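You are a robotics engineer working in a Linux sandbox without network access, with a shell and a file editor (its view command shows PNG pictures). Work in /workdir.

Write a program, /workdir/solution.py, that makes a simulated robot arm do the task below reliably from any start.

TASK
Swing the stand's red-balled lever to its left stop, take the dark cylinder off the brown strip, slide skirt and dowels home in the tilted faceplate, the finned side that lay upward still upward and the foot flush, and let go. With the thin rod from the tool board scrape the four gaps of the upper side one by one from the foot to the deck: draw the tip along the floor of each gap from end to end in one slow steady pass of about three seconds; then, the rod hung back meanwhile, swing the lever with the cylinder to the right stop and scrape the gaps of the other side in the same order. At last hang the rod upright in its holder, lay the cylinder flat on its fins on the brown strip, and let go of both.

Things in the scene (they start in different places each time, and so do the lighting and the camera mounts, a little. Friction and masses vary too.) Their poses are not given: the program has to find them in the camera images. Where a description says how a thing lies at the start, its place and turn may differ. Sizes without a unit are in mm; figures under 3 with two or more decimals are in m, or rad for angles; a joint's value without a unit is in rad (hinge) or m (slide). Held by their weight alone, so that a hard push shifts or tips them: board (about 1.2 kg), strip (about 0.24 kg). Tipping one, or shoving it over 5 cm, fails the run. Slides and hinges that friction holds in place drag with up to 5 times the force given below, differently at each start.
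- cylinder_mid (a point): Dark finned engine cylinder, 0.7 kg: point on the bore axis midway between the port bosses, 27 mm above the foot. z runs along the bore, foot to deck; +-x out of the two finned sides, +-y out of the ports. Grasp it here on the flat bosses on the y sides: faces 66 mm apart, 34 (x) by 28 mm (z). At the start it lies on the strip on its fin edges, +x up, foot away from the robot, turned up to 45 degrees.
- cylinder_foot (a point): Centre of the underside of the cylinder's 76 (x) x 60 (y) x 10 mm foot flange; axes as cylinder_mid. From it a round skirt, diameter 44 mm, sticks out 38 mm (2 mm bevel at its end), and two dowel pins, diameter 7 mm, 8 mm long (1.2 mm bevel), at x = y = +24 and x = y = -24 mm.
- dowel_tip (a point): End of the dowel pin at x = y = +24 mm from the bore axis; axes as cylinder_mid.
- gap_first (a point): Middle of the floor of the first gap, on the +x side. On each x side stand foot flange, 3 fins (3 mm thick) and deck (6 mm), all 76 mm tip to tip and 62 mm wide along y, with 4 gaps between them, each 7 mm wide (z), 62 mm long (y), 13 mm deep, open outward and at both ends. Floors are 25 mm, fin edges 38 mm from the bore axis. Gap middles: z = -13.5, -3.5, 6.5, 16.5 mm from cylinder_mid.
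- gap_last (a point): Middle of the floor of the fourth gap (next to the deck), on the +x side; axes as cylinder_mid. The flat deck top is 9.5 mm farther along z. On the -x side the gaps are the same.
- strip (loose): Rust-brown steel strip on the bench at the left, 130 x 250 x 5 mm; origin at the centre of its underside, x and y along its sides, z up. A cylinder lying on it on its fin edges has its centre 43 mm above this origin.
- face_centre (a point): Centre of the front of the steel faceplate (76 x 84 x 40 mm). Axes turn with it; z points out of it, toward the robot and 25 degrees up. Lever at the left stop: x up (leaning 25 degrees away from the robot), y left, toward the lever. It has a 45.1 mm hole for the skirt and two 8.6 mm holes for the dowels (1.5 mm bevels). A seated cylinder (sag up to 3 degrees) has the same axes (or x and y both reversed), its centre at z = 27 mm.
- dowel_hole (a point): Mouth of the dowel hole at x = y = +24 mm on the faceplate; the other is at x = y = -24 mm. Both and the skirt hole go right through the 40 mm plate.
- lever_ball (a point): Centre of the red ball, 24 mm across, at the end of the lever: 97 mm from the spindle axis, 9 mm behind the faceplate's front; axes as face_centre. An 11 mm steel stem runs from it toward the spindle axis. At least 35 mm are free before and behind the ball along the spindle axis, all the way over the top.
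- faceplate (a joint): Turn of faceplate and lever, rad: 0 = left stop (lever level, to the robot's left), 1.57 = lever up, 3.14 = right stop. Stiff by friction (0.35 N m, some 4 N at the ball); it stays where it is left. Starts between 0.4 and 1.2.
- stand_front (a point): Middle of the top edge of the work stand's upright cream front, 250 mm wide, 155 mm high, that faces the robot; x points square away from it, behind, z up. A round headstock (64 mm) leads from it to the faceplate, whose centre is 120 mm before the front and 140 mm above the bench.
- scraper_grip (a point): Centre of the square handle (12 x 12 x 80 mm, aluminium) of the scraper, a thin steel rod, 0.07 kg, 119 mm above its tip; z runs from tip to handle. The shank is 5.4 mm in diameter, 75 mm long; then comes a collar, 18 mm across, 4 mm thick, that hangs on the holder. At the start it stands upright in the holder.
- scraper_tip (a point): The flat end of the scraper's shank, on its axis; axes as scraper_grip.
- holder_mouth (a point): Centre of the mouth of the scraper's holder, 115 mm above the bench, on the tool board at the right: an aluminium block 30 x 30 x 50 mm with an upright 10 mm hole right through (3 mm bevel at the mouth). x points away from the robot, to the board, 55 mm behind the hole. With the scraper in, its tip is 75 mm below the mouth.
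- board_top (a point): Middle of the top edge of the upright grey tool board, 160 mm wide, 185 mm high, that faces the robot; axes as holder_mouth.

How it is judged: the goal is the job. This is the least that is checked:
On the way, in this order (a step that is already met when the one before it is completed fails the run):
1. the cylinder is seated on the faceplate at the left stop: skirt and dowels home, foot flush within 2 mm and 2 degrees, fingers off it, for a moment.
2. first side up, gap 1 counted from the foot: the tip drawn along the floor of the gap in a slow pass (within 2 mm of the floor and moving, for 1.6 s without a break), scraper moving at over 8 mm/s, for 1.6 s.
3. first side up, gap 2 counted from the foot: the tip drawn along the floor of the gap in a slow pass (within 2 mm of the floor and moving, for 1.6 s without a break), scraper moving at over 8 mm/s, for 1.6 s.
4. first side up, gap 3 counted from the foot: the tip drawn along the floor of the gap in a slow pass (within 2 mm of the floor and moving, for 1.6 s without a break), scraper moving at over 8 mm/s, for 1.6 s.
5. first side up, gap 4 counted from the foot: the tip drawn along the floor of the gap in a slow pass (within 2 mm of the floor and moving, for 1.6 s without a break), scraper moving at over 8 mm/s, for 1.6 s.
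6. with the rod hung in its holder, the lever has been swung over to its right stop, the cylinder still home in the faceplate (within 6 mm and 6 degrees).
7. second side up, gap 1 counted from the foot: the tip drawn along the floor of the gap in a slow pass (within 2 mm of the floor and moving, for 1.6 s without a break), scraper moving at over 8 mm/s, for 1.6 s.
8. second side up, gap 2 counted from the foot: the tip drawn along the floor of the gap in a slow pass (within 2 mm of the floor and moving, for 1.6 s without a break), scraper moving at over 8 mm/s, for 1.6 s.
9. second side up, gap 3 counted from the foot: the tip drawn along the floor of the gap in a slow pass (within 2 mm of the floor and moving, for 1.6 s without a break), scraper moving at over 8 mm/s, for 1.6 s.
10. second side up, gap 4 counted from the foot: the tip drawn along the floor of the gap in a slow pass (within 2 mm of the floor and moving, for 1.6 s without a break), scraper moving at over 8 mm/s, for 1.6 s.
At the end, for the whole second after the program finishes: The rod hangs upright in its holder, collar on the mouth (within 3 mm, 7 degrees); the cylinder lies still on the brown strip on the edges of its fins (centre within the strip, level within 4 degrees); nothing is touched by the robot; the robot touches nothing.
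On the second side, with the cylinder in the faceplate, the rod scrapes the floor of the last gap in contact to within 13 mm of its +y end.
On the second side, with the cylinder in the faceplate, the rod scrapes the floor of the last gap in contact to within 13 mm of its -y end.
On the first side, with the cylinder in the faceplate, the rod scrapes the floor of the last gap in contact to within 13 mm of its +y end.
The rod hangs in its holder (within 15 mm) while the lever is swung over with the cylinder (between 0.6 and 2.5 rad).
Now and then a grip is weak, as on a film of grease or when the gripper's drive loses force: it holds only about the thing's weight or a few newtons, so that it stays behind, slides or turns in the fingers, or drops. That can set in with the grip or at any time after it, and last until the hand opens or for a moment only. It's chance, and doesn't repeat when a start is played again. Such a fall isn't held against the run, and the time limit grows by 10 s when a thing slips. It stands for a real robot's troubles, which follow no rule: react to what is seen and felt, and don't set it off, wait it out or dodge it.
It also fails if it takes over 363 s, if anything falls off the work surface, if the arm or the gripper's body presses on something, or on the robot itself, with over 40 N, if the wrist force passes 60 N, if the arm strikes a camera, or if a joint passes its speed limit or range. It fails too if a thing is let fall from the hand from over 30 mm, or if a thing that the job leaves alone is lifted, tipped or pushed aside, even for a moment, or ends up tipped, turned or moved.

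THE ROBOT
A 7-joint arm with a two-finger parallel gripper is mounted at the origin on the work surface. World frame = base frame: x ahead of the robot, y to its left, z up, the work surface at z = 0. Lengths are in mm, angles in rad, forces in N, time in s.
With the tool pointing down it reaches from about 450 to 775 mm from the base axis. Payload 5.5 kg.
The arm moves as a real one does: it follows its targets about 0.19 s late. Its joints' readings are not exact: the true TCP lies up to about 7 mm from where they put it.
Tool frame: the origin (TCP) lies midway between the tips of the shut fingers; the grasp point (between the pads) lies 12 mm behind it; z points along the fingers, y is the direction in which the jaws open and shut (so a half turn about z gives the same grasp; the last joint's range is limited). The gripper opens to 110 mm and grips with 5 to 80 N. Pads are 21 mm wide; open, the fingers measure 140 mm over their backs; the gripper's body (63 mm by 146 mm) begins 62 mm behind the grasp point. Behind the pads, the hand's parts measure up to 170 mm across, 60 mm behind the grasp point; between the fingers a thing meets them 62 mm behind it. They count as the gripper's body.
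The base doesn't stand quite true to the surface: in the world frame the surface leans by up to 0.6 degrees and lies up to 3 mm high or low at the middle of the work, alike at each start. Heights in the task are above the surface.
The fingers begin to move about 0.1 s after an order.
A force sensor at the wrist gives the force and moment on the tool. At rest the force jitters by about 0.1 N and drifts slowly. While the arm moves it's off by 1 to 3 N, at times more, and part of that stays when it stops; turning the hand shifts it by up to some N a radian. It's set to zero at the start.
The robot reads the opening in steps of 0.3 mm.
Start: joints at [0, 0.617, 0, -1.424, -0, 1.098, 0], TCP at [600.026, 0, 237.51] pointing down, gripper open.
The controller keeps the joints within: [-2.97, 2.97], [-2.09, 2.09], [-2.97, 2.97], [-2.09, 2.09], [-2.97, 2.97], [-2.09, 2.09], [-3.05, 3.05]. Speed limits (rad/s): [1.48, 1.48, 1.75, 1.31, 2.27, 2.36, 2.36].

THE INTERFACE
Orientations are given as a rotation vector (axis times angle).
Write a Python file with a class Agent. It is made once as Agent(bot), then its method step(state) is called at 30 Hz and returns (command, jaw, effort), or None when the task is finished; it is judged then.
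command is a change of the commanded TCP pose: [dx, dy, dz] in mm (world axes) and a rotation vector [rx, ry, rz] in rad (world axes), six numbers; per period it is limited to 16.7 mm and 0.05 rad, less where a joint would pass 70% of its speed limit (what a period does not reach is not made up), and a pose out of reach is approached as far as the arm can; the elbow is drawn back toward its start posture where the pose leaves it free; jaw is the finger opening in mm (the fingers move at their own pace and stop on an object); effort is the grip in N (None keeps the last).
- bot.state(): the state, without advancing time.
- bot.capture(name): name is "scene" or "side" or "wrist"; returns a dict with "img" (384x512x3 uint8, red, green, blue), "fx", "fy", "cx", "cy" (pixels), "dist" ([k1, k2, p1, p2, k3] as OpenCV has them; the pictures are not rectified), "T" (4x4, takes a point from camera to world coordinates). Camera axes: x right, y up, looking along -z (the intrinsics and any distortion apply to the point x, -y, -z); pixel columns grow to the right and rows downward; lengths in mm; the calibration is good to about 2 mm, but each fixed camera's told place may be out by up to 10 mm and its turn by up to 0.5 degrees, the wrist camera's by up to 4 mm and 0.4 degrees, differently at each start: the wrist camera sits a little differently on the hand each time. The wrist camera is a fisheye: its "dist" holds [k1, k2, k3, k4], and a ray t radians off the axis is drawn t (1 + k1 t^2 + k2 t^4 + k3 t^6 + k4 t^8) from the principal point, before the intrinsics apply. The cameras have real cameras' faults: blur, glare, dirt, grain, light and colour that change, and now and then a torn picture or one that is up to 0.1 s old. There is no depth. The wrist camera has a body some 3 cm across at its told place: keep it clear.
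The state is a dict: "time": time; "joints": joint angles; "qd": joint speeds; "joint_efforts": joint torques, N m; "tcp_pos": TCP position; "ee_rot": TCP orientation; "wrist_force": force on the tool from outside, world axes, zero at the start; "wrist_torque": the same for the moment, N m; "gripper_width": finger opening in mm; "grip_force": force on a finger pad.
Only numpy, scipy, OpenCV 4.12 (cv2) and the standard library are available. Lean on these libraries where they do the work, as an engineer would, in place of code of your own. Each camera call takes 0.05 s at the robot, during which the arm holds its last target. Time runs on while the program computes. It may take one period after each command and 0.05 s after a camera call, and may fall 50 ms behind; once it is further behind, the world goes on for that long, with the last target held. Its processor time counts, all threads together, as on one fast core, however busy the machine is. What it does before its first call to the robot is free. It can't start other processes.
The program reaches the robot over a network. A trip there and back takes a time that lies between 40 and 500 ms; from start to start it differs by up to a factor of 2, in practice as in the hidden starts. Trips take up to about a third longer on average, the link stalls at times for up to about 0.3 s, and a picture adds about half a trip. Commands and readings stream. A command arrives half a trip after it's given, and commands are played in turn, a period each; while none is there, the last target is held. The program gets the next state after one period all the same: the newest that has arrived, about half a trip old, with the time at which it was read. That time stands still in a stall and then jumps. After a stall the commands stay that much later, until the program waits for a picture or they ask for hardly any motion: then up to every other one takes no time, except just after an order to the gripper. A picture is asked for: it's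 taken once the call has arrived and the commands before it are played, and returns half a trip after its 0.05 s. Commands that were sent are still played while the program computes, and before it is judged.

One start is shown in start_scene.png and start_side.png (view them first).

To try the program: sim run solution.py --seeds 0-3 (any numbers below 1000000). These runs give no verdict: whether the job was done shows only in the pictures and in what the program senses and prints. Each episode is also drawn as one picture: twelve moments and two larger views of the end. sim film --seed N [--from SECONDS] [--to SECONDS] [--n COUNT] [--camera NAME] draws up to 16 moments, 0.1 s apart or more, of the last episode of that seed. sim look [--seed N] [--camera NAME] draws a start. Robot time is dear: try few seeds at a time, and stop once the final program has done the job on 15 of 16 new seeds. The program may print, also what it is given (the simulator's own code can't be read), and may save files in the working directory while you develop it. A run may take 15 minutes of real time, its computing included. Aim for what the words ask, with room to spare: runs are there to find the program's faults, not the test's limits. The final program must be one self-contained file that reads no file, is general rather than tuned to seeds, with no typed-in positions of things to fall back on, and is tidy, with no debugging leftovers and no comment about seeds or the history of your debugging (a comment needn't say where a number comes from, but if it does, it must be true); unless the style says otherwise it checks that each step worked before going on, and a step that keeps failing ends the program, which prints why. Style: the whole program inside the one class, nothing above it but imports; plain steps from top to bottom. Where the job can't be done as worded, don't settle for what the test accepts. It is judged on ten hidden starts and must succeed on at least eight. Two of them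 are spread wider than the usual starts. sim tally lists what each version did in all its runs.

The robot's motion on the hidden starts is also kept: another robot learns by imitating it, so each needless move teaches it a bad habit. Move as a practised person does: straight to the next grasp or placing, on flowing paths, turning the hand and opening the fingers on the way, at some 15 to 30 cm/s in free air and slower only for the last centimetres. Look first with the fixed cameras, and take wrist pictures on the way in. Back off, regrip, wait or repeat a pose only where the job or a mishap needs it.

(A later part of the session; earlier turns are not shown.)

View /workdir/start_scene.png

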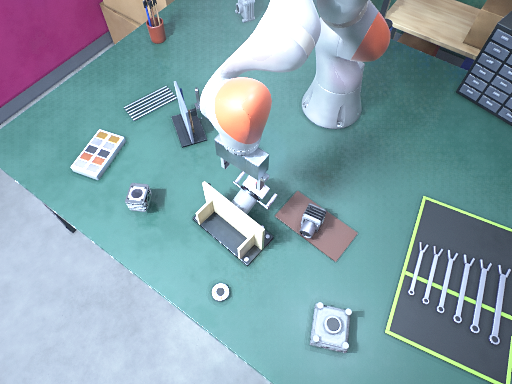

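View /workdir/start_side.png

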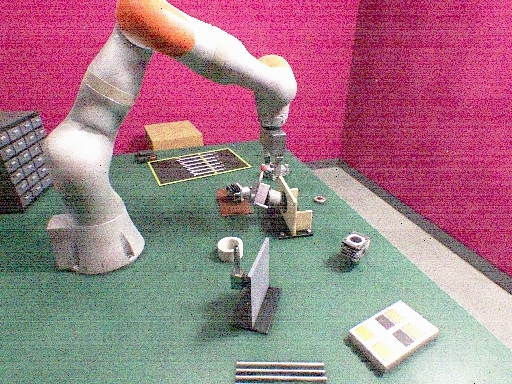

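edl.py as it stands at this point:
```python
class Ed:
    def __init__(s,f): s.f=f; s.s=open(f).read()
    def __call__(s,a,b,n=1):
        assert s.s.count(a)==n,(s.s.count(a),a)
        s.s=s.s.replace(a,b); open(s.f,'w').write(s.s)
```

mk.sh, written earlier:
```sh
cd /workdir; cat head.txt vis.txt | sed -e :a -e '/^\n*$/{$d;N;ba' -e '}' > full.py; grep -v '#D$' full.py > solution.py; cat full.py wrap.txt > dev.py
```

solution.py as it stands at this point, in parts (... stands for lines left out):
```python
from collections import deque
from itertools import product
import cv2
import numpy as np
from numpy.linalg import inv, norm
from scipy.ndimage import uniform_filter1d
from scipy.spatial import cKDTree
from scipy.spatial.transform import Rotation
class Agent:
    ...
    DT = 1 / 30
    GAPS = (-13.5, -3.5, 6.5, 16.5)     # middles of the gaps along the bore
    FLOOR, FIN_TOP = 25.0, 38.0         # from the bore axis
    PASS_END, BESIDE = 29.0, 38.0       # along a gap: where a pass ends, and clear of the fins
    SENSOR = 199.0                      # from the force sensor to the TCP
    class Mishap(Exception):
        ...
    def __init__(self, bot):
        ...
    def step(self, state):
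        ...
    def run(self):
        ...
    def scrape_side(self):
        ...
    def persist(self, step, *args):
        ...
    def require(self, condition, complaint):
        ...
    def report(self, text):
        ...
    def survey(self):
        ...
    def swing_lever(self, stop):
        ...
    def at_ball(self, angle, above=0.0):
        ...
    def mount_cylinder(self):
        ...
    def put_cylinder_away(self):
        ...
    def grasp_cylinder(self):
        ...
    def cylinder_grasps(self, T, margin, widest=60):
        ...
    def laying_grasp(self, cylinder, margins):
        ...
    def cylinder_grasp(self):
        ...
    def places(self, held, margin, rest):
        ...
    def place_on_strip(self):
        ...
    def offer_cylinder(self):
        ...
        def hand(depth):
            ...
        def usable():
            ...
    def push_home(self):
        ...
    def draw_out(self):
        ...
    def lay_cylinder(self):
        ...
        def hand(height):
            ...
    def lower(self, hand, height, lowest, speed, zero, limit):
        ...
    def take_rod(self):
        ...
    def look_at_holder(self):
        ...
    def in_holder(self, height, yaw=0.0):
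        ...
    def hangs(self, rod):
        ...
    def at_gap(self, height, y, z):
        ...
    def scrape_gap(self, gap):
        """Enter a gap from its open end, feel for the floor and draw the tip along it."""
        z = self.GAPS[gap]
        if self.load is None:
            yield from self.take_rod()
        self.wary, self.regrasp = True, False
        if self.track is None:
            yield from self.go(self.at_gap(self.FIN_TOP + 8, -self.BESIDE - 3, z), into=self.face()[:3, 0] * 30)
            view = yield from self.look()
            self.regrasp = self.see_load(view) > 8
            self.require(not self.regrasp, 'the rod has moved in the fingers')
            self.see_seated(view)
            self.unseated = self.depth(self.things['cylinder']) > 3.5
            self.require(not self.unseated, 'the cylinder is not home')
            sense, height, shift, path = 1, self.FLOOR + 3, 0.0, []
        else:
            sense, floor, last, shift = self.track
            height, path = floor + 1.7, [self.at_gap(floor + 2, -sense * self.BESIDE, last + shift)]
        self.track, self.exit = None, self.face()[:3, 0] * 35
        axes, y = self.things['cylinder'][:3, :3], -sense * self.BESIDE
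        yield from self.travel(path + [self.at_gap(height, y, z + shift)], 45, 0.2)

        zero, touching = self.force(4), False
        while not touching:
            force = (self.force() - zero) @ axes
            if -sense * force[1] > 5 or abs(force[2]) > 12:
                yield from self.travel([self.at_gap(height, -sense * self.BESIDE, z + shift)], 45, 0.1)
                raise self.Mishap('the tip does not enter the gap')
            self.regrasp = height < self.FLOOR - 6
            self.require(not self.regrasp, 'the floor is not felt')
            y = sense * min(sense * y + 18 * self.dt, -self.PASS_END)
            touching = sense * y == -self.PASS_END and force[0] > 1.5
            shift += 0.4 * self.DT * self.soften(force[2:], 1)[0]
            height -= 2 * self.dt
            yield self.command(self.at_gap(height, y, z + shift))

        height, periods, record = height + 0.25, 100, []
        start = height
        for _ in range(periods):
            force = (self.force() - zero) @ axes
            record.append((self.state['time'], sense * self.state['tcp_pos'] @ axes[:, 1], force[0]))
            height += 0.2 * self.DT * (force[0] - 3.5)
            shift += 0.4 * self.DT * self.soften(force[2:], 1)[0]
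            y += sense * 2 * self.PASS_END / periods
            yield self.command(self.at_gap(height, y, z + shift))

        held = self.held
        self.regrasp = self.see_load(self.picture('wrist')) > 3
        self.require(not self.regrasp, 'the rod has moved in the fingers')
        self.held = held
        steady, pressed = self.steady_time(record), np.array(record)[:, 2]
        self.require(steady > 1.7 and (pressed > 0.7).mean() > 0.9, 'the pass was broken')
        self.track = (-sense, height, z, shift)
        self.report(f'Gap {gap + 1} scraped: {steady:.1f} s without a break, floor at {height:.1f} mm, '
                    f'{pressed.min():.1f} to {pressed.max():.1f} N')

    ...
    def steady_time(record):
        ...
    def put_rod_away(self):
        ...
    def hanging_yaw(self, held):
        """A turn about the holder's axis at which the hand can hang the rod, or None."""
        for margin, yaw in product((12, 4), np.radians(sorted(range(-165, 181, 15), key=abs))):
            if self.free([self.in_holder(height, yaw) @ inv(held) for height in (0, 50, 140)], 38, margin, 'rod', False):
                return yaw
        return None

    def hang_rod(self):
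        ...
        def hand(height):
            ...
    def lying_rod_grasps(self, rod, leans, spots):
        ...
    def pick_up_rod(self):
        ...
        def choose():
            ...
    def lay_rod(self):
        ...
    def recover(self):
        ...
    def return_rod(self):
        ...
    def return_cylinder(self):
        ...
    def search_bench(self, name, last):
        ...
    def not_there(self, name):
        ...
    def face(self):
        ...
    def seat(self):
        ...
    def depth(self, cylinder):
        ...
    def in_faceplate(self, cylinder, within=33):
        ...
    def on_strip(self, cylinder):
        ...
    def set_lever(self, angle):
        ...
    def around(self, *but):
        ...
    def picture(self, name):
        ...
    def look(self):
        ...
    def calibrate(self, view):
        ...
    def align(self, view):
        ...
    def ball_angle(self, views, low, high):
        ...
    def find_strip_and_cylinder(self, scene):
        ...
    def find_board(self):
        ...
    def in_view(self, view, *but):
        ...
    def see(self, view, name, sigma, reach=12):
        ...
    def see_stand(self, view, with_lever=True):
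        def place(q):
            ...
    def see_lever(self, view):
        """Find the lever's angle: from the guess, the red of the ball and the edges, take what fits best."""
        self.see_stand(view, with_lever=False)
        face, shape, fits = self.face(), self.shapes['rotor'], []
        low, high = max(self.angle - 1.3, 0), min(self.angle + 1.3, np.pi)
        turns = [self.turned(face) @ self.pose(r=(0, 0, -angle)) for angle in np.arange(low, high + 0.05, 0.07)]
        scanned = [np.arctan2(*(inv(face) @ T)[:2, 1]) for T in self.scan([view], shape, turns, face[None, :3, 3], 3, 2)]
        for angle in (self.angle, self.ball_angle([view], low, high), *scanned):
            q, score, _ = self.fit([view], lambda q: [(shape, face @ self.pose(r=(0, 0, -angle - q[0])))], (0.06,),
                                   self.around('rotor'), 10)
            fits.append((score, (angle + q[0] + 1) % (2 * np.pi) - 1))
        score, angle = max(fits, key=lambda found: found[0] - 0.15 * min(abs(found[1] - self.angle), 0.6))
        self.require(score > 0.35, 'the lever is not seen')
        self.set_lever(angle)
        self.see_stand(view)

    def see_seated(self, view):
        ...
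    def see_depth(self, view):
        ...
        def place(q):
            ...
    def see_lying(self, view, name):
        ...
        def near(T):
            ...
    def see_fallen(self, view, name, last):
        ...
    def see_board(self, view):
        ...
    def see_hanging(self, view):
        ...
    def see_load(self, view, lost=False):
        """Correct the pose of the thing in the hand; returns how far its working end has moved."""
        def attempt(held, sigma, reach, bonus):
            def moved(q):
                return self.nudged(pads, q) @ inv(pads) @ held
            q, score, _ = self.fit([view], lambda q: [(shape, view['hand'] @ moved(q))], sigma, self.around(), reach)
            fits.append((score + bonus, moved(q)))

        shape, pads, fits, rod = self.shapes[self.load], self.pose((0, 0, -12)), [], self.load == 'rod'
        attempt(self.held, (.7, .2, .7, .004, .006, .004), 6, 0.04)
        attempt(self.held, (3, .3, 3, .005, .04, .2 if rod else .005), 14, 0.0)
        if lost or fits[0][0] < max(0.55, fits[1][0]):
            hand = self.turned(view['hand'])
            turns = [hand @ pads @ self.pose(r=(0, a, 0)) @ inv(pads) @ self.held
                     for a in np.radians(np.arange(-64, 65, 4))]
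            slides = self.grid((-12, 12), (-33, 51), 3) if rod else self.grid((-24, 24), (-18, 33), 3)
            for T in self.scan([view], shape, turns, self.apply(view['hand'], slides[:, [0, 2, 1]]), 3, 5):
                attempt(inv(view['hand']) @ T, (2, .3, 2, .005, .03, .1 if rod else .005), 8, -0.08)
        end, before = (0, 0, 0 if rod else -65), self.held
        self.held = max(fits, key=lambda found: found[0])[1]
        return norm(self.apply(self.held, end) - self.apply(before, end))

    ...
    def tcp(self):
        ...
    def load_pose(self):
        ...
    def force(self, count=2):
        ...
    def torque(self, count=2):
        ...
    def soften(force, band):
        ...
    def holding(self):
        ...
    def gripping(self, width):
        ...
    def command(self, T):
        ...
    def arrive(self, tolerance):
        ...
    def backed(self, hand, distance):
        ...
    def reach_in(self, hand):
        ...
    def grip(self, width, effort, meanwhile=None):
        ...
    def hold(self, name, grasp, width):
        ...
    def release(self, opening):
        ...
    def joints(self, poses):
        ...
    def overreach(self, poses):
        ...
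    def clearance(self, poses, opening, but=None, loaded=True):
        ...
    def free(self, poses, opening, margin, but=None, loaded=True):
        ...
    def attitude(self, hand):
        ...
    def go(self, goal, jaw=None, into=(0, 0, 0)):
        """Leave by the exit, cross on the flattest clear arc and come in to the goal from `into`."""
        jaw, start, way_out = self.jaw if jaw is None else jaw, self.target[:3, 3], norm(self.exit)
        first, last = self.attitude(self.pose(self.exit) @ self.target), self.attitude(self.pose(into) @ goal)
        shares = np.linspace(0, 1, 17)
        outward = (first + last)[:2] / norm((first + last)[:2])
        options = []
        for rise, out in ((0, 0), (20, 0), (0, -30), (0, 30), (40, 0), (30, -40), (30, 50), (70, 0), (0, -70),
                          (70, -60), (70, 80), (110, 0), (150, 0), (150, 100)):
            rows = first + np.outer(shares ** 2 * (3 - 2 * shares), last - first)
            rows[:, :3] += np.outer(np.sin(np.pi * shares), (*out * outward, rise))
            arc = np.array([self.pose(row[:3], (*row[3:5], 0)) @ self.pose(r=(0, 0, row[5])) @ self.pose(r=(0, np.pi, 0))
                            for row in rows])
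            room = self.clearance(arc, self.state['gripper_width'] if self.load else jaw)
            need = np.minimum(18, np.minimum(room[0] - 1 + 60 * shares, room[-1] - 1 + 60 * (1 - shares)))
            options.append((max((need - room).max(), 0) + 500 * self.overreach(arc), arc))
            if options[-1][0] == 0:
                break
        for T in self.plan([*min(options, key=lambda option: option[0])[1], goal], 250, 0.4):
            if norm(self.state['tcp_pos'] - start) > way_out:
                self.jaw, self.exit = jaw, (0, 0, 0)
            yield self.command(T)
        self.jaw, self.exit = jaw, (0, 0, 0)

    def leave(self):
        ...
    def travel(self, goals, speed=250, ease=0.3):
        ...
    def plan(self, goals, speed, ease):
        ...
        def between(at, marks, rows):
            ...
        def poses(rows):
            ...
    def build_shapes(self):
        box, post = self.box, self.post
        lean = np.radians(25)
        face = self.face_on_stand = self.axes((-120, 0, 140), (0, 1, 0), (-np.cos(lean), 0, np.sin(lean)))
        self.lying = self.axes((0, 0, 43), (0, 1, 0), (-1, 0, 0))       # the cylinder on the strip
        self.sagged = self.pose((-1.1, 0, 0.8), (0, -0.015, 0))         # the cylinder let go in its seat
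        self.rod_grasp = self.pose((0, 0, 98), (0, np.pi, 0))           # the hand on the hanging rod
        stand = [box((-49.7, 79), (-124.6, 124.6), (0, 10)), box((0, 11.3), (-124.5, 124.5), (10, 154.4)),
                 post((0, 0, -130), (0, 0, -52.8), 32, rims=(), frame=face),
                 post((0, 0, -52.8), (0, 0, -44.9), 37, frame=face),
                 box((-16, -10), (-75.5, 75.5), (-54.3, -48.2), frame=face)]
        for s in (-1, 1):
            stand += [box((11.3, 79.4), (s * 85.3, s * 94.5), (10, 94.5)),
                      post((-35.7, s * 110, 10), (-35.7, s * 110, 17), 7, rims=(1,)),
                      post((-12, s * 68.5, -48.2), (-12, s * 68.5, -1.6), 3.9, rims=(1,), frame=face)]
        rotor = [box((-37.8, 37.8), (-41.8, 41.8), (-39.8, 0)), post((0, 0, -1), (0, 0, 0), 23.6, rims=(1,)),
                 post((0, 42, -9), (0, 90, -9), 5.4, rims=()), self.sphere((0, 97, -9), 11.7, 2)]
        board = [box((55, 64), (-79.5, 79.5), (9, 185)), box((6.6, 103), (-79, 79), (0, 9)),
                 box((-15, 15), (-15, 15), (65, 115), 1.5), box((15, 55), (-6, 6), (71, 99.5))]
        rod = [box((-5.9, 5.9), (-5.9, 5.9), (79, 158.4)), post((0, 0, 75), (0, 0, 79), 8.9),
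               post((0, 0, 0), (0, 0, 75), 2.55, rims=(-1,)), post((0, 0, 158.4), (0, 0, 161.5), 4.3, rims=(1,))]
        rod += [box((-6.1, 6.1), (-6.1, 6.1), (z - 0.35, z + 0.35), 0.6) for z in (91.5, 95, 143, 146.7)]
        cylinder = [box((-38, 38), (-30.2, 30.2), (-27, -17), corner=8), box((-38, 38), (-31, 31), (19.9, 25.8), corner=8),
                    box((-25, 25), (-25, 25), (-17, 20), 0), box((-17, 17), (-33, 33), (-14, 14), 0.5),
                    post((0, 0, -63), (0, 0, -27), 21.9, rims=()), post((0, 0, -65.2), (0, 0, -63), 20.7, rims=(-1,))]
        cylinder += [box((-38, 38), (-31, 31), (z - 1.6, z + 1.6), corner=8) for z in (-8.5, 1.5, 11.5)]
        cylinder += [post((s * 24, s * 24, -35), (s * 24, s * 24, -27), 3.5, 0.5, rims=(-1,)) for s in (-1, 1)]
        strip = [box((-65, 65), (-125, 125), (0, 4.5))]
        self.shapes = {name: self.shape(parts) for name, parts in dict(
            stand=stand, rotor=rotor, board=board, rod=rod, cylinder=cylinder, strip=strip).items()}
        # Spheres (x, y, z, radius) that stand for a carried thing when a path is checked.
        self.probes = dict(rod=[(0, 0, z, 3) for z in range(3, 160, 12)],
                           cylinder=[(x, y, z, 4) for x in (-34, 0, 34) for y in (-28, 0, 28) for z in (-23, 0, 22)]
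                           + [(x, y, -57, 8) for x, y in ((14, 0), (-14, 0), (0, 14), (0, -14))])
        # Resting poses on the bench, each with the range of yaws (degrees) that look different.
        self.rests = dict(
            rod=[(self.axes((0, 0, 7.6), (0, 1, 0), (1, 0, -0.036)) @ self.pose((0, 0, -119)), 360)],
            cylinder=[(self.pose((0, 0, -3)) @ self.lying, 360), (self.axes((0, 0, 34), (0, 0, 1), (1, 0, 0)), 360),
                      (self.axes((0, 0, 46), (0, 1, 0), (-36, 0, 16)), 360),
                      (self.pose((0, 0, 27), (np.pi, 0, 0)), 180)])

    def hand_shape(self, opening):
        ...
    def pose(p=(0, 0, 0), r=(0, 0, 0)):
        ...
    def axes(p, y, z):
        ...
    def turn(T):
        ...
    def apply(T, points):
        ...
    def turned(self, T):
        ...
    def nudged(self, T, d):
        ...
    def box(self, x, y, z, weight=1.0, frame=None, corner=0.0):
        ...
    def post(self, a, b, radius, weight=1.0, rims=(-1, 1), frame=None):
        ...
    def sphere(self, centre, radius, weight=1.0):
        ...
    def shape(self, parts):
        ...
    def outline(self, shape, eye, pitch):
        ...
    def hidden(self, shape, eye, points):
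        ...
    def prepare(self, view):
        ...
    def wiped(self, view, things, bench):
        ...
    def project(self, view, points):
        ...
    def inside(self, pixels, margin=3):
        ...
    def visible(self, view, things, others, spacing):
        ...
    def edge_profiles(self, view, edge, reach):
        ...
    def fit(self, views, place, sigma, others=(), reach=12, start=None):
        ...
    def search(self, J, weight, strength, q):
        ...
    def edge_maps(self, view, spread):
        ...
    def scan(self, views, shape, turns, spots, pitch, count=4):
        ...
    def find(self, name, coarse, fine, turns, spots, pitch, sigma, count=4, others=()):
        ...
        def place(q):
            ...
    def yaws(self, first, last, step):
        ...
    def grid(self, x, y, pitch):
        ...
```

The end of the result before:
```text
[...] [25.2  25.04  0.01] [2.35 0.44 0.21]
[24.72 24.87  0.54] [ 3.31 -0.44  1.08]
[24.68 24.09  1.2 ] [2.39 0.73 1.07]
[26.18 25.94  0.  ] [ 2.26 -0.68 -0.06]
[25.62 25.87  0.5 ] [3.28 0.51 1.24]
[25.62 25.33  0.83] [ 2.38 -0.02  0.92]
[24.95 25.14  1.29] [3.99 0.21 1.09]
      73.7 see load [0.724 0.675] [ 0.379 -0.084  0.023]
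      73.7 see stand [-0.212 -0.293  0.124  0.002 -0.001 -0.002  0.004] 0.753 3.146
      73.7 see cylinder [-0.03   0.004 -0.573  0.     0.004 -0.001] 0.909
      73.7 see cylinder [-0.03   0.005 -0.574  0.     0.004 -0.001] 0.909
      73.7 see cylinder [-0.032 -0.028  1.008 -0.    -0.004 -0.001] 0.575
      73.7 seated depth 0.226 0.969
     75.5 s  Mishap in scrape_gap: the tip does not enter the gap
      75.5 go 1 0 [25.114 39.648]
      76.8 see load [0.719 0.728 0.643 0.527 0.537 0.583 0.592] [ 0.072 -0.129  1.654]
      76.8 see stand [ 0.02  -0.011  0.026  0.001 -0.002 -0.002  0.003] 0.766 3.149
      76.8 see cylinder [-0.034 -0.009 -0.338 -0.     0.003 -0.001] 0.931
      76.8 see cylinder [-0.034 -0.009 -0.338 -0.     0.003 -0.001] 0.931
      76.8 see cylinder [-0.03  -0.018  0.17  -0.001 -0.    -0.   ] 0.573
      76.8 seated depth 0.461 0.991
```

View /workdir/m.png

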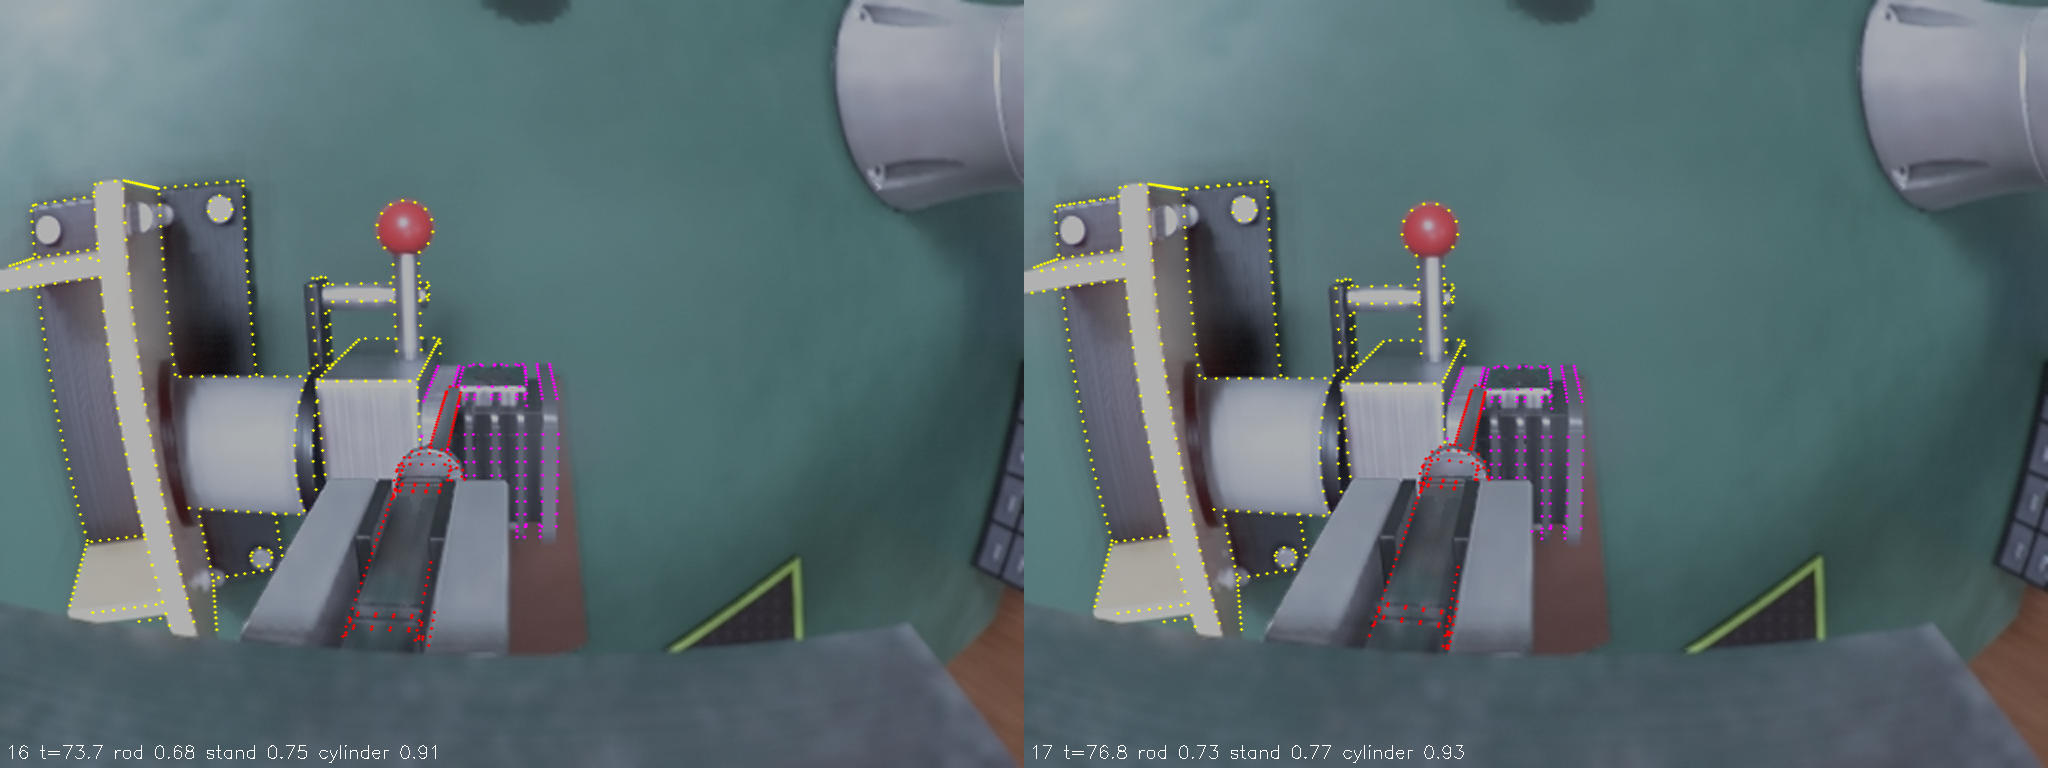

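```bash
cd /workdir && cat > ed16.py <<'EOF'
from edl import Ed
rep=Ed('head.txt')
rep("1, self.FLOOR + 3, 0.0, []","1, self.FLOOR + 4.5, 0.0, []")
rep("            height -= 2 * self.dt\n","            height -= 2.3 * self.dt\n")
rep("        start = height\n","        start = height  #D\n")
rep("""        attempt(self.held, (.7, .2,""","""        spin = 0.15 if rod and self.state['gripper_width'] > 12.5 else 0.005       # a handle held askew
        attempt(self.held, (.7, .2,""")
rep(".2 if rod else .005), 14","spin), 14")
rep(".1 if rod else .005), 8","spin), 8")
rep("""            if self.free([self.in_holder(height, yaw) @ inv(held) for height in (0, 50, 140)], 38, margin, 'rod', False):
""","""            hands = [self.in_holder(height, yaw) @ inv(held) for height in (0, 50, 140)]
            if self.free(hands, 38, margin, 'rod', False):
""")
rep("""        scanned = [np.arctan2(*(inv(face) @ T)[:2, 1]) for T in self.scan([view], shape, turns, face[None, :3, 3], 3, 2)]
""","""        scanned = [np.arctan2(*(inv(face) @ T)[:2, 1])
                   for T in self.scan([view], shape, turns, face[None, :3, 3], 3, 2)]
""")
rep("""            arc = np.array([self.pose(row[:3], (*row[3:5], 0)) @ self.pose(r=(0, 0, row[5])) @ self.pose(r=(0, np.pi, 0))
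                            for row in rows])
""","""            arc = np.array([self.pose(row[:3], (*row[3:5], 0)) @ self.pose(r=(0, 0, row[5]))
                            for row in rows]) @ self.pose(r=(0, np.pi, 0))
""")
rep("""        cylinder = [box((-38, 38), (-30.2, 30.2), (-27, -17), corner=8), box((-38, 38), (-31, 31), (19.9, 25.8), corner=8),
""","""        cylinder = [box((-38, 38), (-30.2, 30.2), (-27, -17), corner=8),
                    box((-38, 38), (-31, 31), (19.9, 25.8), corner=8),
""")
EOF
python3 ed16.py; sh mk.sh; awk 'length>120{print FILENAME":"FNR": "length}' solution.py; python3 -m pyflakes solution.py; sed -n 1,345p solution.py
```

```bash
cd /workdir && sed -n 345,660p solution.py
```

```text
from collections import deque
from itertools import product

import cv2
import numpy as np
from numpy.linalg import inv, norm
from scipy.ndimage import uniform_filter1d
from scipy.spatial import cKDTree
from scipy.spatial.transform import Rotation


class Agent:
    """Seats an engine cylinder in a work stand, scrapes its fin gaps on both sides and clears up.

    The job is a generator that yields one command per period. Things are found by fitting edge
    models to the pictures; the last millimetres are felt with the wrist sensor.
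    Poses are 4x4 matrices in mm.
    """

    DT = 1 / 30
    GAPS = (-13.5, -3.5, 6.5, 16.5)     # middles of the gaps along the bore
    FLOOR, FIN_TOP = 25.0, 38.0         # from the bore axis
    PASS_END, BESIDE = 29.0, 38.0       # along a gap: where a pass ends, and clear of the fins
    SENSOR = 199.0                      # from the force sensor to the TCP

    class Mishap(Exception):
        """A step went wrong and may be tried again."""

    def __init__(self, bot):
        cv2.setNumThreads(1)
        self.bot = bot
        self.random = np.random.default_rng(0)
        self.build_shapes()
        self.states, self.stale = deque(maxlen=200), 0
        self.jaw, self.effort = 110.0, 40.0
        self.mount = None               # wrist camera in the tool frame
        self.things = {}                # name -> pose of all that stands or lies about
        self.load = self.held = None    # name of the thing in the hand, its pose in the tool frame
        self.wary = False               # whether a weakening grip interrupts the step
        self.sound = 0.0                # when the grip was last felt to be sound
        self.regrasp = False            # whether the load must be put down and taken anew
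        self.unseated = False           # whether the cylinder was found standing out of its seat
        self.missing = None             # name and last known pose of a thing that fell
        self.searches = 0
        self.track = None               # between two gaps: where the tip is, and the floor's height
        self.exit = (0, 0, 0)           # the way out of where the hand is; the next move starts with it
        self.job = self.run()

    def step(self, state):
        self.state = state
        self.stale += 1
        if not self.states or state['time'] > self.states[-1]['time']:
            self.states.append(state)
            self.stale = 0
        self.dt = self.DT if self.stale < 2 else 0.0    # feeling the way pauses while the link stalls
        try:
            return next(self.job, None)
        except RuntimeError as reason:
            self.report(f'Stopped: {reason}')
            return None

    # ------------------------------------------------------------------ the job

    def run(self):
        self.target = self.tcp()
        yield from self.persist(self.survey)
        yield from self.persist(self.swing_lever, 0.0)
        yield from self.persist(self.mount_cylinder)
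        yield from self.scrape_side()
        yield from self.persist(self.swing_lever, np.pi)
        yield from self.scrape_side()
        yield from self.persist(self.put_cylinder_away)
        self.report('Done')

    def scrape_side(self):
        for gap in range(len(self.GAPS)):
            yield from self.persist(self.scrape_gap, gap)
        yield from self.persist(self.put_rod_away)

    def persist(self, step, *args):
        """Do a step; after a mishap put things in order and try again, but not for ever."""
        for attempt in range(12):
            try:
                if attempt:
                    yield from self.recover()
                return (yield from step(*args))
            except self.Mishap as mishap:
                self.report(f'Mishap in {step.__name__}: {mishap}')
                reason = mishap
        raise RuntimeError(f'{step.__name__} keeps failing: {reason}')

    def require(self, condition, complaint):
        if not condition:
            raise self.Mishap(complaint)

    def report(self, text):
        print(f'{self.state["time"]:5.1f} s  {text}')

    def survey(self):
        """Find the stand, its lever, the strip and the cylinder from the start pose."""
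        scene, side, wrist = (self.picture(name) for name in ('scene', 'side', 'wrist'))
        self.calibrate(wrist)
        stand, score = self.find('stand', [scene, wrist], [wrist], self.yaws(-30, 30, 5),
                                 self.grid((500, 820), (-200, 240), 12), 12, (8, 8, 3, .006, .006, .05))
        self.require(score > 0.35, 'the stand is not seen')
        self.things['stand'] = stand
        self.align(scene)
        self.align(side)
        self.set_lever(self.ball_angle([scene, side, wrist], 0.3, 1.3))
        self.find_strip_and_cylinder(scene)
        self.side_view = side
        yield self.command(self.target)

    # ------------------------------------------------------------------ the lever

    def swing_lever(self, stop):
        """Take the ball, follow its circle until the stop is felt, and let go."""
        yield from self.go(self.at_ball(self.angle, 55), jaw=50)
        view = yield from self.look()
        self.see_lever(view)
        yield from self.travel([self.at_ball(self.angle, above) for above in (35, 12, 0)], (150, 150, 70))
        yield from self.grip(24, 50)
        sense, face = 1 if stop else -1, self.face()
        zero, give, angle, rate, drags, felt = self.force(3), np.zeros(3), self.angle, 0.0, [0.0] * 12, False
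        while not felt and sense * (angle - stop) < 0.11 and self.gripping(24):
            x, y, _ = self.apply(inv(face) @ self.tcp(), (0, 0, -12))
            along = face[:3, :3] @ (y, -x, 0) * sense / np.hypot(x, y)
            force = self.force() - zero
            if norm(force) > 40:
                break
            across = force - along * (force @ along)
            give += 0.15 * self.DT * self.soften(across, 3)
            drags.append(-force @ along)
            drag, left = np.median(drags[-12:-4]), sense * (stop - angle)
            felt = left < 0.04 and drags[-1] > drag + 4 and drag > 2
            creep = 0.0008 * min(drag, 15) * abs(angle - self.angle)    # the ball lags in the pads as it spins
            rate = min(rate + 2 * self.DT, np.clip(1.9 - 0.1 * norm(across), 0.027, 0.9),
                       0.027 + np.sqrt(2 * max(left + creep - 0.03, 0)))
            angle += sense * rate * (self.DT if left > 0.1 else self.dt)
            yield self.command(self.pose(give) @ self.at_ball(angle))
        self.jaw = 50
        yield self.command(self.pose(give) @ self.at_ball(angle - sense * 0.02))
        yield from self.release(50)
        self.exit = face[:3, 0] * 35
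        self.set_lever(stop if felt else np.clip(angle - sense * 0.3, 0, np.pi))
        self.require(felt, 'the lever did not reach its stop')
        self.report(f'Lever at the {"right" if stop else "left"} stop')

    def at_ball(self, angle, above=0.0):
        """Hand pose for the ball, the jaws along the spindle so that the ball can turn in them."""
        return self.face() @ self.axes((97 * np.sin(angle) - 12 + above, 97 * np.cos(angle), -9),
                                       (0, 0, -1), (-1, 0, 0))

    # ------------------------------------------------------------------ the cylinder

    def mount_cylinder(self):
        yield from self.grasp_cylinder()
        if not self.in_faceplate(self.load_pose()):
            yield from self.offer_cylinder()
        yield from self.push_home()

    def put_cylinder_away(self):
        yield from self.grasp_cylinder()
        if self.in_faceplate(self.load_pose()):
            yield from self.draw_out()
        yield from self.lay_cylinder()
        yield from self.leave()
        view = yield from self.look()
        self.see_lying(view, 'cylinder')
        self.require(self.on_strip(self.things['cylinder']), 'the cylinder does not lie flat on the strip')
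        self.report('Cylinder on the strip')

    def grasp_cylinder(self):
        """Take the cylinder, from the faceplate or from where it lies."""
        seated = self.in_faceplate(self.things['cylinder'])
        grasp, width = self.cylinder_grasp()
        yield from self.go(self.backed(self.things['cylinder'] @ grasp, 80), jaw=min(width + 26, 110))
        view = yield from self.look()
        if seated:
            self.see_seated(view)
        else:
            self.see_lying(view, 'cylinder')
            self.see(view, 'strip', (5, 5, 2, .004, .004, .02))
        yield from self.reach_in(self.things['cylinder'] @ grasp)
        self.unloaded = self.force(1)
        yield from self.grip(width, 80, None if 'board' in self.things else self.find_board)
        self.hold('cylinder', grasp, width)
        self.exit = (0, 0, 0) if seated else (0, 0, 15) - self.target[:3, 2] * 25

    def cylinder_grasps(self, T, margin, widest=60):
        """Free grasps (in the cylinder's frame) with their widths, the most natural first."""
        options = []
        for angle, flip in product(np.radians(np.arange(-widest, widest + 1, 10)), (0, np.pi)):
            tool = self.pose((0, 0, 12 - 10 * abs(np.sin(angle))), (0, 0, flip))
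            bosses = self.pose((-1, 0, -5), (0, angle, 0)) @ self.axes((0, 0, 0), (0, 1, 0), (-1, 0, 0)) @ tool
            ends = self.pose((0, 0, -19.5), (0, 0, angle)) @ self.axes((8, 0, 0), (0, 0, 1), (-1, 0, 0)) @ tool
            fins = self.pose(r=(0, 0, np.pi / 2)) @ bosses
            options += [(abs(angle) + flip, bosses, 66), (5 + abs(abs(angle) - 0.8), ends, 91)]
            options += [(8 + flip, fins, 76)] * (widest > 90)
        for turn, lean in product(self.yaws(0, 345, 15), (0, -0.3, 0.3, -0.6, 0.6) if widest > 90 else ()):
            options.append((10, turn @ self.pose((0, 0, -50), (0, lean, 0)) @ self.pose((0, 0, 9)), 44))
        for _, grasp, width in sorted(options, key=lambda option: option[0]):
            hands = [self.backed(T @ grasp, back) for back in (0, 40, 80)]
            if hands[0][2, 2] < -0.45 and self.free(hands, min(width + 26, 110), margin, 'cylinder'):
                yield grasp, width

    def laying_grasp(self, cylinder, margins):
        """A grasp that can lay the cylinder on its fins: the pose that it refers to, grasp, width; or None."""
        for turn, margin in product(self.yaws(0, 180, 180), margins):
            for grasp, width in self.cylinder_grasps(cylinder @ turn, margin):
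                if next(self.places(inv(grasp), margin, self.lying), None) is not None:
                    return cylinder @ turn, grasp, width
        return None

    def cylinder_grasp(self):
        """A grasp that can lay the cylinder on its fins or, failing that, any."""
        found = self.laying_grasp(self.things['cylinder'], (12, 6, 2))
        if found:
            self.things['cylinder'] = found[0]
            return found[1:]
        for margin in (12, 6, 2):
            for found in self.cylinder_grasps(self.things['cylinder'], margin, 180):
                return found
        raise RuntimeError('the cylinder lies where it cannot be grasped')

    def places(self, held, margin, rest):
        """Poses on the strip at which the hand can set the cylinder down in a resting pose."""
        for yaw, y in product((0, 20, -20, 45, -45, 90, -90, 135, -135, 180), (0, 35, -35, 70)):
            place = self.things['strip'] @ self.pose((0, y, 0), (0, 0, np.radians(yaw))) @ rest
            hand = place @ inv(held)
            if hand[2, 2] < -0.45 and self.free([hand, self.pose((0, 0, 60)) @ hand], 92, margin, 'cylinder', False):
                yield place

    def place_on_strip(self):
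        """Where to set the held cylinder down: on its fins or else so that the next grasp can lay it on them."""
        for margin in (15, 6, 2):
            for place in self.places(self.held, margin, self.lying):
                return place
        for (rest, _), turn in product(self.rests['cylinder'], self.yaws(0, 180, 180)):
            for place in self.places(self.held, 10, self.pose((0, 0, 4)) @ rest @ turn):
                if self.laying_grasp(place, (8,)):
                    return place
        raise RuntimeError('the cylinder is held so that it cannot be set down')

    def offer_cylinder(self):
        """Carry the cylinder to the faceplate and line its skirt up with the hole."""
        def hand(depth):
            return self.seat() @ self.pose((0, 0, depth)) @ inv(self.held)

        def usable():
            return (self.held[0, 2] > 0.9 and norm(self.held[:3, 3] - (5, 0, -13)) < 12
                    and self.free([hand(0), hand(55)], 90, 3, loaded=False))

        self.regrasp = self.wary = True
        self.require(usable(), 'the cylinder must be taken anew')
        yield from self.go(hand(55))
        view = yield from self.look()
        self.see_load(view, lost=True)
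        self.require(usable(), 'the cylinder has moved in the fingers')
        yield from self.travel([hand(46), hand(41)], (70, 30), 0.15)

    def push_home(self):
        """Slide the cylinder in, giving way to the hole, until the foot bears; then let go."""
        self.wary, self.regrasp = False, True
        seat = self.seat()
        at = inv(seat) @ self.target @ self.held
        zero, twist, touched, blocked, firm = self.force(4), self.torque(4), False, 0.0, 0
        for _ in range(450):
            depth = at[2, 3]
            touched = touched or depth < 33 or depth < 40 and norm(self.torque() - twist) > 120
            if not touched:
                zero, twist = zero + 0.15 * (self.force(8) - zero), twist + 0.15 * (self.torque(8) - twist)
            pivot = -65 if depth > 32 else (-92 - depth) / 2      # the skirt's end, then its engaged middle
            lever = self.tcp()[:3, :3] @ (self.apply(self.held, (0, 0, pivot)) + (0, 0, self.SENSOR))
            force = self.force() - zero
            moment = (self.torque() - twist - np.cross(lever, force)) @ seat[:3, :3]
            force = force @ seat[:3, :3]
            rest = (5.5 if depth < 31 else 0, 0, 0)               # the hole takes the weight, so nothing drops later
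            shift, spin = 0.17 * self.soften(force * (1, 1, 0) - rest, 1.0), np.zeros(3)
            if depth > 32:
                if force[2] > 3:                                  # on the rim: move away from the contact
                    away = np.array([moment[1], -moment[0], 0])
                    shift = 1.8 * away / max(norm(away), 12 * force[2])
                speed = 4.5 if force[2] < 1.5 else 0.15 * (7 - force[2])
            else:
                spin = np.clip(8e-5 * self.soften(moment * (1, 1, 0), 120), -0.03, 0.03)
                top = np.clip(3 + 1.2 * (depth - 3) + 3 * max(depth - 10, 0), 3, 22)
                speed = top if force[2] < 5 else 0.25 * (16 - force[2])
                if 3.5 < depth < 10 and force[2] > 9:             # on the dowels: rock about the bore
                    blocked += self.dt
                    spin[2] = 0.025 * blocked * np.cos(2.5 * blocked)
            firm = firm + 1 if force[2] > 12 and depth < 3.5 else 0
            if firm > 1 or depth < -5 or blocked > 5 or norm(at[:2, 3]) > 10 or norm(force) > 40:
                break
            at = (self.pose((shift - (0, 0, speed)) * self.dt) @ at
                  @ self.pose((0, 0, pivot), spin * self.dt) @ self.pose((0, 0, -pivot)))
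            yield self.command(seat @ at @ inv(self.held))
        yield self.command(self.pose(seat[:3, 2] * 0.5) @ self.target)
        self.require(firm > 1 and self.gripping(self.width), 'the foot does not bear on the faceplate')
        yield from self.release(90)
        self.things['cylinder'], self.unseated = self.seat() @ self.sagged, False
        self.exit = seat[:3, 0] * 60
        self.report(f'Cylinder seated, pushed with {force[2]:.0f} N')

    def draw_out(self):
        """Take the cylinder's weight and draw it out of the faceplate."""
        up, _, axis = self.face()[:3, :3].T
        start, give, out = self.target, 0.5 * up, self.depth(self.load_pose())
        first, zero = out, self.unloaded + (0, 0, -7.2)
        self.regrasp = True
        while out < 43:
            self.wary = out < 21
            force = self.force() - zero
            if 18 < out < 21 and out - first > 12:
                self.require(force @ up < 4.5, 'the grip does not carry the cylinder')
            give += 0.17 * self.DT * self.soften(force - axis * (force @ axis), 1.5)
            out += self.DT * min(8 + 3 * (out - first), 28 if out < 21 else 60)
            yield self.command(self.pose(give + axis * (out - first)) @ start)
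        self.exit = axis * 18

    def lay_cylinder(self):
        """Carry the cylinder to the strip, lower it until it rests on its fins, and let go."""
        def hand(height):
            return self.pose((0, 0, height)) @ place @ inv(self.held)

        self.wary, self.regrasp = False, True
        place = self.place_on_strip()
        yield from self.go(hand(30), into=(0, 0, 20))
        view = yield from self.look()
        if self.see_load(view) > 3:
            place = self.place_on_strip()
        zero, doubt = self.force(3), 4.5 if self.held[0, 2] > 0.99 else 9
        yield from self.travel([hand(doubt + 11), hand(doubt + 4), hand(doubt)], (100, 70, 25), 0.15)
        height = yield from self.lower(hand, doubt, -20, 2.5, zero, 3)
        self.require(height > -20, 'the strip is not felt')
        yield from self.release(min(self.width + 26, 110))
        self.exit = -self.target[:3, 2] * 85

    def lower(self, hand, height, lowest, speed, zero, limit):
        """Lower hand(height) until something bears on it, and take back the overshoot."""
        while height > lowest:
            if (self.force() - zero)[2] > limit:
                yield self.command(hand(height + 0.3 * speed))
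                break
            height -= speed * self.dt
```

```text
            height -= speed * self.dt
            yield self.command(hand(height))
        return height

    # ------------------------------------------------------------------ the rod

    def take_rod(self):
        """Take the rod out of its holder; one that has fallen is first hung back."""
        if 'board' not in self.things:
            self.find_board()
            self.require('board' in self.things, 'the tool board is not seen')
        if not self.hangs(self.things['rod']):
            yield from self.pick_up_rod()
            yield from self.hang_rod()
        yield from self.look_at_holder()
        yield from self.reach_in(self.things['rod'] @ self.rod_grasp)
        yield from self.grip(12, 70)
        self.hold('rod', self.rod_grasp, 12)
        self.exit = self.things['board'][:3, 2] * 135

    def look_at_holder(self):
        yield from self.go(self.in_holder(85) @ self.rod_grasp, jaw=38)
        view = yield from self.look()
        self.see_board(view)
        self.see_hanging(view)

    def in_holder(self, height, yaw=0.0):
        """Pose of the rod in or above its holder; at yaw 0 it is turned as for scraping."""
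        board = self.things['board']
        return (self.axes(self.apply(board, (0, 0, 40 + height)), -self.face()[:3, 2], board[:3, 2])
                @ self.pose(r=(0, 0, yaw)))

    def hangs(self, rod):
        x, y, z = (inv(self.things['board']) @ rod)[:3, 3]
        return np.hypot(x, y) < 15 and z > 25 and rod[2, 2] > 0.9

    def at_gap(self, height, y, z):
        """Hand pose that puts the rod's tip at this place on the seated cylinder."""
        return self.things['cylinder'] @ self.axes((height, y, z), (0, 0, -1), (1, 0, 0)) @ inv(self.held)

    def scrape_gap(self, gap):
        """Enter a gap from its open end, feel for the floor and draw the tip along it."""
        z = self.GAPS[gap]
        if self.load is None:
            yield from self.take_rod()
        self.wary, self.regrasp = True, False
        if self.track is None:
            yield from self.go(self.at_gap(self.FIN_TOP + 8, -self.BESIDE - 3, z), into=self.face()[:3, 0] * 30)
            view = yield from self.look()
            self.regrasp = self.see_load(view) > 8
            self.require(not self.regrasp, 'the rod has moved in the fingers')
            self.see_seated(view)
            self.unseated = self.depth(self.things['cylinder']) > 3.5
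            self.require(not self.unseated, 'the cylinder is not home')
            sense, height, shift, path = 1, self.FLOOR + 4.5, 0.0, []
        else:
            sense, floor, last, shift = self.track
            height, path = floor + 1.7, [self.at_gap(floor + 2, -sense * self.BESIDE, last + shift)]
        self.track, self.exit = None, self.face()[:3, 0] * 35
        axes, y = self.things['cylinder'][:3, :3], -sense * self.BESIDE
        yield from self.travel(path + [self.at_gap(height, y, z + shift)], 45, 0.2)

        zero, touching = self.force(4), False
        while not touching:
            force = (self.force() - zero) @ axes
            if -sense * force[1] > 5 or abs(force[2]) > 12:
                yield from self.travel([self.at_gap(height, -sense * self.BESIDE, z + shift)], 45, 0.1)
                raise self.Mishap('the tip does not enter the gap')
            self.regrasp = height < self.FLOOR - 6
            self.require(not self.regrasp, 'the floor is not felt')
            y = sense * min(sense * y + 18 * self.dt, -self.PASS_END)
            touching = sense * y == -self.PASS_END and force[0] > 1.5
            shift += 0.4 * self.DT * self.soften(force[2:], 1)[0]
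            height -= 2.3 * self.dt
            yield self.command(self.at_gap(height, y, z + shift))

        height, periods, record = height + 0.25, 100, []
        for _ in range(periods):
            force = (self.force() - zero) @ axes
            record.append((self.state['time'], sense * self.state['tcp_pos'] @ axes[:, 1], force[0]))
            height += 0.2 * self.DT * (force[0] - 3.5)
            shift += 0.4 * self.DT * self.soften(force[2:], 1)[0]
            y += sense * 2 * self.PASS_END / periods
            yield self.command(self.at_gap(height, y, z + shift))

        held = self.held
        self.regrasp = self.see_load(self.picture('wrist')) > 3
        self.require(not self.regrasp, 'the rod has moved in the fingers')
        self.held = held
        steady, pressed = self.steady_time(record), np.array(record)[:, 2]
        self.require(steady > 1.7 and (pressed > 0.7).mean() > 0.9, 'the pass was broken')
        self.track = (-sense, height, z, shift)
        self.report(f'Gap {gap + 1} scraped: {steady:.1f} s without a break, floor at {height:.1f} mm, '
                    f'{pressed.min():.1f} to {pressed.max():.1f} N')

    @staticmethod
    def steady_time(record):
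        """Longest time without a halt in rows of (time, travel, ...); the arm runs on after the last."""
        longest = current = 0.0
        for before, after in zip(record, record[1:]):
            time = after[0] - before[0]
            if time > 0:
                moving = (after[1] - before[1]) / time > (9.5 if time < 0.1 else 13)
                current = current + time if moving else 0.0
                longest = max(longest, current)
        return max(longest, current + 0.2)

    def put_rod_away(self):
        if self.load is None and not self.hangs(self.things['rod']):
            yield from self.pick_up_rod()
        if self.load:
            yield from self.hang_rod()
        else:
            yield from self.look_at_holder()

    def hanging_yaw(self, held):
        """A turn about the holder's axis at which the hand can hang the rod, or None."""
        for margin, yaw in product((12, 4), np.radians(sorted(range(-165, 181, 15), key=abs))):
            hands = [self.in_holder(height, yaw) @ inv(held) for height in (0, 50, 140)]
            if self.free(hands, 38, margin, 'rod', False):
                return yaw
        return None

    def hang_rod(self):
        """Lower the rod into its holder until the collar bears, and let go."""
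        def hand(height):
            return self.in_holder(height, yaw) @ inv(self.held)

        self.wary, self.regrasp, self.track = False, True, None
        yaw = self.hanging_yaw(self.held)
        if self.width < 12 or yaw is None and self.held[2, 2] > -0.8:
            yield from self.lay_rod()
            raise self.Mishap('the rod must be taken anew')
        yaw = yaw or 0.0
        yield from self.go(hand(95), into=(0, 0, 45))
        view = yield from self.look()
        moved = self.see_load(view)
        self.see_board(view)
        if moved > 8:
            yield from self.travel([hand(95)], 100)
            view = yield from self.look()
            self.see_load(view)
        if self.held[2, 2] < -0.99 and moved < 8:
            yield from self.travel([hand(82), hand(68), hand(10), hand(2.5)], (70, 70, 130, 40), 0.2)
        else:
            yield from self.travel([hand(80)], 70)
            yield from self.arrive(1.5)
            if (yield from self.lower(hand, 80, 66, 3, self.force(3), 8)) > 66:
                self.exit = (0, 0, 25)
                raise self.Mishap('the tip does not enter the holder')
            yield from self.travel([hand(10), hand(5)], (70, 30), 0.2)
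        yield from self.arrive(1.5)
        height = (inv(self.things['board']) @ self.target @ self.held)[2, 3] - 40
        height = yield from self.lower(hand, height, -5, 2.5, self.force(3), 1.5)
        yield from self.release(38)
        self.things['rod'] = self.in_holder(0)
        self.exit = -self.target[:3, 2] * 75
        self.require(-5 < height < 1.6, 'the collar is not felt on the holder')
        self.report('Rod hung in its holder')

    def lying_rod_grasps(self, rod, leans, spots):
        """Free grasps (in the rod's frame) of a lying rod; a positive lean is over the handle's end."""
        along = rod[:3, 2] * (1, 1, 0) / norm(rod[:2, 2])
        for lean, spot, flip in product(np.radians(leans), spots, (np.pi, 0)):
            hand = self.axes(self.apply(rod, (0, 0, spot)), np.cross((0, 0, 1), along),
                             -np.sin(lean) * along - (0, 0, np.cos(lean))) @ self.pose(r=(0, 0, flip))
            hand[2, 3] += 10.5 * abs(np.sin(lean)) - 4.5
            if self.free([self.backed(hand, back) for back in (0, 35, 70)], 38, 5, 'rod'):
                yield inv(rod) @ hand

    def pick_up_rod(self):
        """Take a rod that has fallen: so that it can then be hung or, failing that, in any way."""
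        def choose():
            rod = self.things['rod']
            for grasp in self.lying_rod_grasps(rod, (35, 25, 15), (102, 125)):
                if self.hanging_yaw(inv(grasp)) is not None:
                    return grasp
            for grasp in self.lying_rod_grasps(rod, (0, -20, 20, -35, 35, -50), (102, 145, 55, 20)):
                return grasp
            raise RuntimeError('the rod lies where it cannot be grasped')

        yield from self.go(self.backed(self.things['rod'] @ choose(), 70), jaw=38)
        view = yield from self.look()
        self.see_lying(view, 'rod')
        hand = self.things['rod'] @ choose()
        yield from self.go(self.pose((0, 0, 12)) @ hand, into=-hand[:3, 2] * 40)
        yield from self.travel([self.pose((0, 0, 3)) @ hand], 25)
        yield from self.arrive(1.5)
        yield from self.lower(lambda height: self.pose((0, 0, height)) @ hand, 3, 0, 1.5, self.force(3), 2)
        grasp = inv(self.things['rod']) @ self.target
        width = 12 if grasp[2, 3] > 79 else 5.4
        yield from self.grip(width, 80)
        self.hold('rod', grasp, width)
        self.exit = (0, 0, 50)

    def lay_rod(self):
        """Lay the rod on the strip, turned so that it can be taken well from there."""
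        for turn in self.yaws(0, 345, 15):
            place = self.things['strip'] @ self.pose((0, 0, 5)) @ turn @ self.rests['rod'][0][0]
            hand = self.pose((0, 0, 5)) @ place @ inv(self.held)
            if (hand[2, 2] < -0.5 and self.free([hand, self.backed(hand, 60)], 38, 12, 'rod', False)
                    and next(self.lying_rod_grasps(place, (35,), (102,)), None) is not None):
                yield from self.go(self.pose((0, 0, 15)) @ hand, into=(0, 0, 50))
                yield from self.travel([hand], 30)
                yield from self.release(38)
                self.things['rod'], self.exit = place, (0, 0, 40)
                return
        raise RuntimeError('the rod is held so that it can be neither hung nor laid down')

    # ------------------------------------------------------------------ after a mishap

    def recover(self):
        """Get back to a known state: put down what is badly held, find what was lost."""
        self.wary, self.track = False, None
        if self.load and not self.holding():
            name, last = self.load, self.load_pose()
            yield from self.release(92 if name == 'cylinder' else 38)
            self.exit = -self.target[:3, 2] * 60
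            if name == 'rod' and self.hangs(last):
                self.things[name] = self.in_holder(0)
            elif name == 'cylinder' and self.in_faceplate(last, 60):
                self.things[name] = self.seat()
            else:
                self.missing = name, self.things.pop(name)
        elif self.load == 'rod' and self.regrasp:
            yield from self.return_rod()
        elif self.load == 'cylinder':
            yield from self.return_cylinder()
        if self.missing:
            yield from self.search_bench(*self.missing)
        if self.unseated and self.load == 'rod':
            yield from self.hang_rod()
        if self.unseated:
            yield from self.mount_cylinder()

    def return_rod(self):
        rod = self.load_pose()
        if self.hangs(rod) and (inv(self.things['board']) @ rod)[2, 3] < 105:
            yield from self.travel([self.pose(self.in_holder(4)[:3, 3] - rod[:3, 3]) @ self.tcp()], 60)
            yield from self.release(38)
            self.things['rod'], self.exit = self.in_holder(0), (0, 0, 60)
            return
        yield from self.leave()
        view = yield from self.look()
        self.see_load(view, lost=True)
        yield from self.hang_rod()

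    def return_cylinder(self):
        view = yield from self.look()
        if self.in_faceplate(self.load_pose(), 45):
            depth = self.depth(self.load_pose())
            if depth < -2:
                depth = self.see_depth(view)
            if depth < 25:
                yield from self.release(92)
                self.things['cylinder'] = self.seat() @ self.pose((0, 0, depth))
                self.exit = -self.target[:3, 2] * 60
                return
            yield from self.travel([self.pose(self.face()[:3, 2] * (50 - depth)) @ self.target], 40)
            view = yield from self.look()
        self.see_load(view, lost=True)
        if self.on_strip(self.load_pose()) and not self.gripping(self.width):
            yield from self.release(92)
            self.exit = -self.target[:3, 2] * 50
        else:
            yield from self.lay_cylinder()

    def search_bench(self, name, last):
        """Look down on the place where a thing fell and find it in any of its resting poses."""
        x, y = last[:2, 3] * np.clip(norm(last[:2, 3]) - 70, 420, 650) / norm(last[:2, 3])
        self.searches += 1
        yield from self.go(self.pose((x, y, 270), (0, 0, np.arctan2(y, x) - np.pi / 2 * (self.searches % 2 == 0)))
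                           @ self.pose(r=(0, np.pi, 0)), jaw=110)
        view = yield from self.look()
        T, score = self.see_fallen(view, name, last)
        self.require(score > 0.57, f'the {name} is not found')
        if name == 'cylinder' and T[:3, 0] @ (last[:3, 0] + (0, 0, 3)) < 0:
            T = T @ self.pose(r=(0, 0, np.pi))
        self.things[name], self.missing = T, None

    def not_there(self, name):
        self.missing = name, self.things.pop(name)
        raise self.Mishap(f'the {name} is not where it was thought to be')

    # ------------------------------------------------------------------ where things are

    def face(self):
        """The faceplate's frame with the lever at the left stop."""
        return self.things['stand'] @ self.face_on_stand

    def seat(self):
        """Pose of a cylinder that is home, its upper side as +x."""
        return self.face() @ self.pose((0, 0, 27), (0, 0, np.pi * round(self.angle / np.pi) - self.angle))

    def depth(self, cylinder):
        """How far a cylinder stands out from home."""
        return (inv(self.seat()) @ cylinder)[2, 3]

    def in_faceplate(self, cylinder, within=33):
        x, y, z = (inv(self.seat()) @ cylinder)[:3, 3]
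        return np.hypot(x, y) < 20 and -20 < z < within

    def on_strip(self, cylinder):
        T = inv(self.things['strip']) @ cylinder
        return abs(T[2, 0]) > 0.998 and (abs(T[:3, 3] - (0, 0, 43)) < (45, 100, 5)).all()

    def set_lever(self, angle):
        self.angle = angle
        self.things['rotor'] = self.face() @ self.pose(r=(0, 0, -angle))

    def around(self, *but):
        """Shapes and poses of all known things but the named ones."""
        return [(self.shapes[name], T) for name, T in self.things.items() if name not in but]

    def picture(self, name):
        view = self.prepare(self.bot.capture(name))
```

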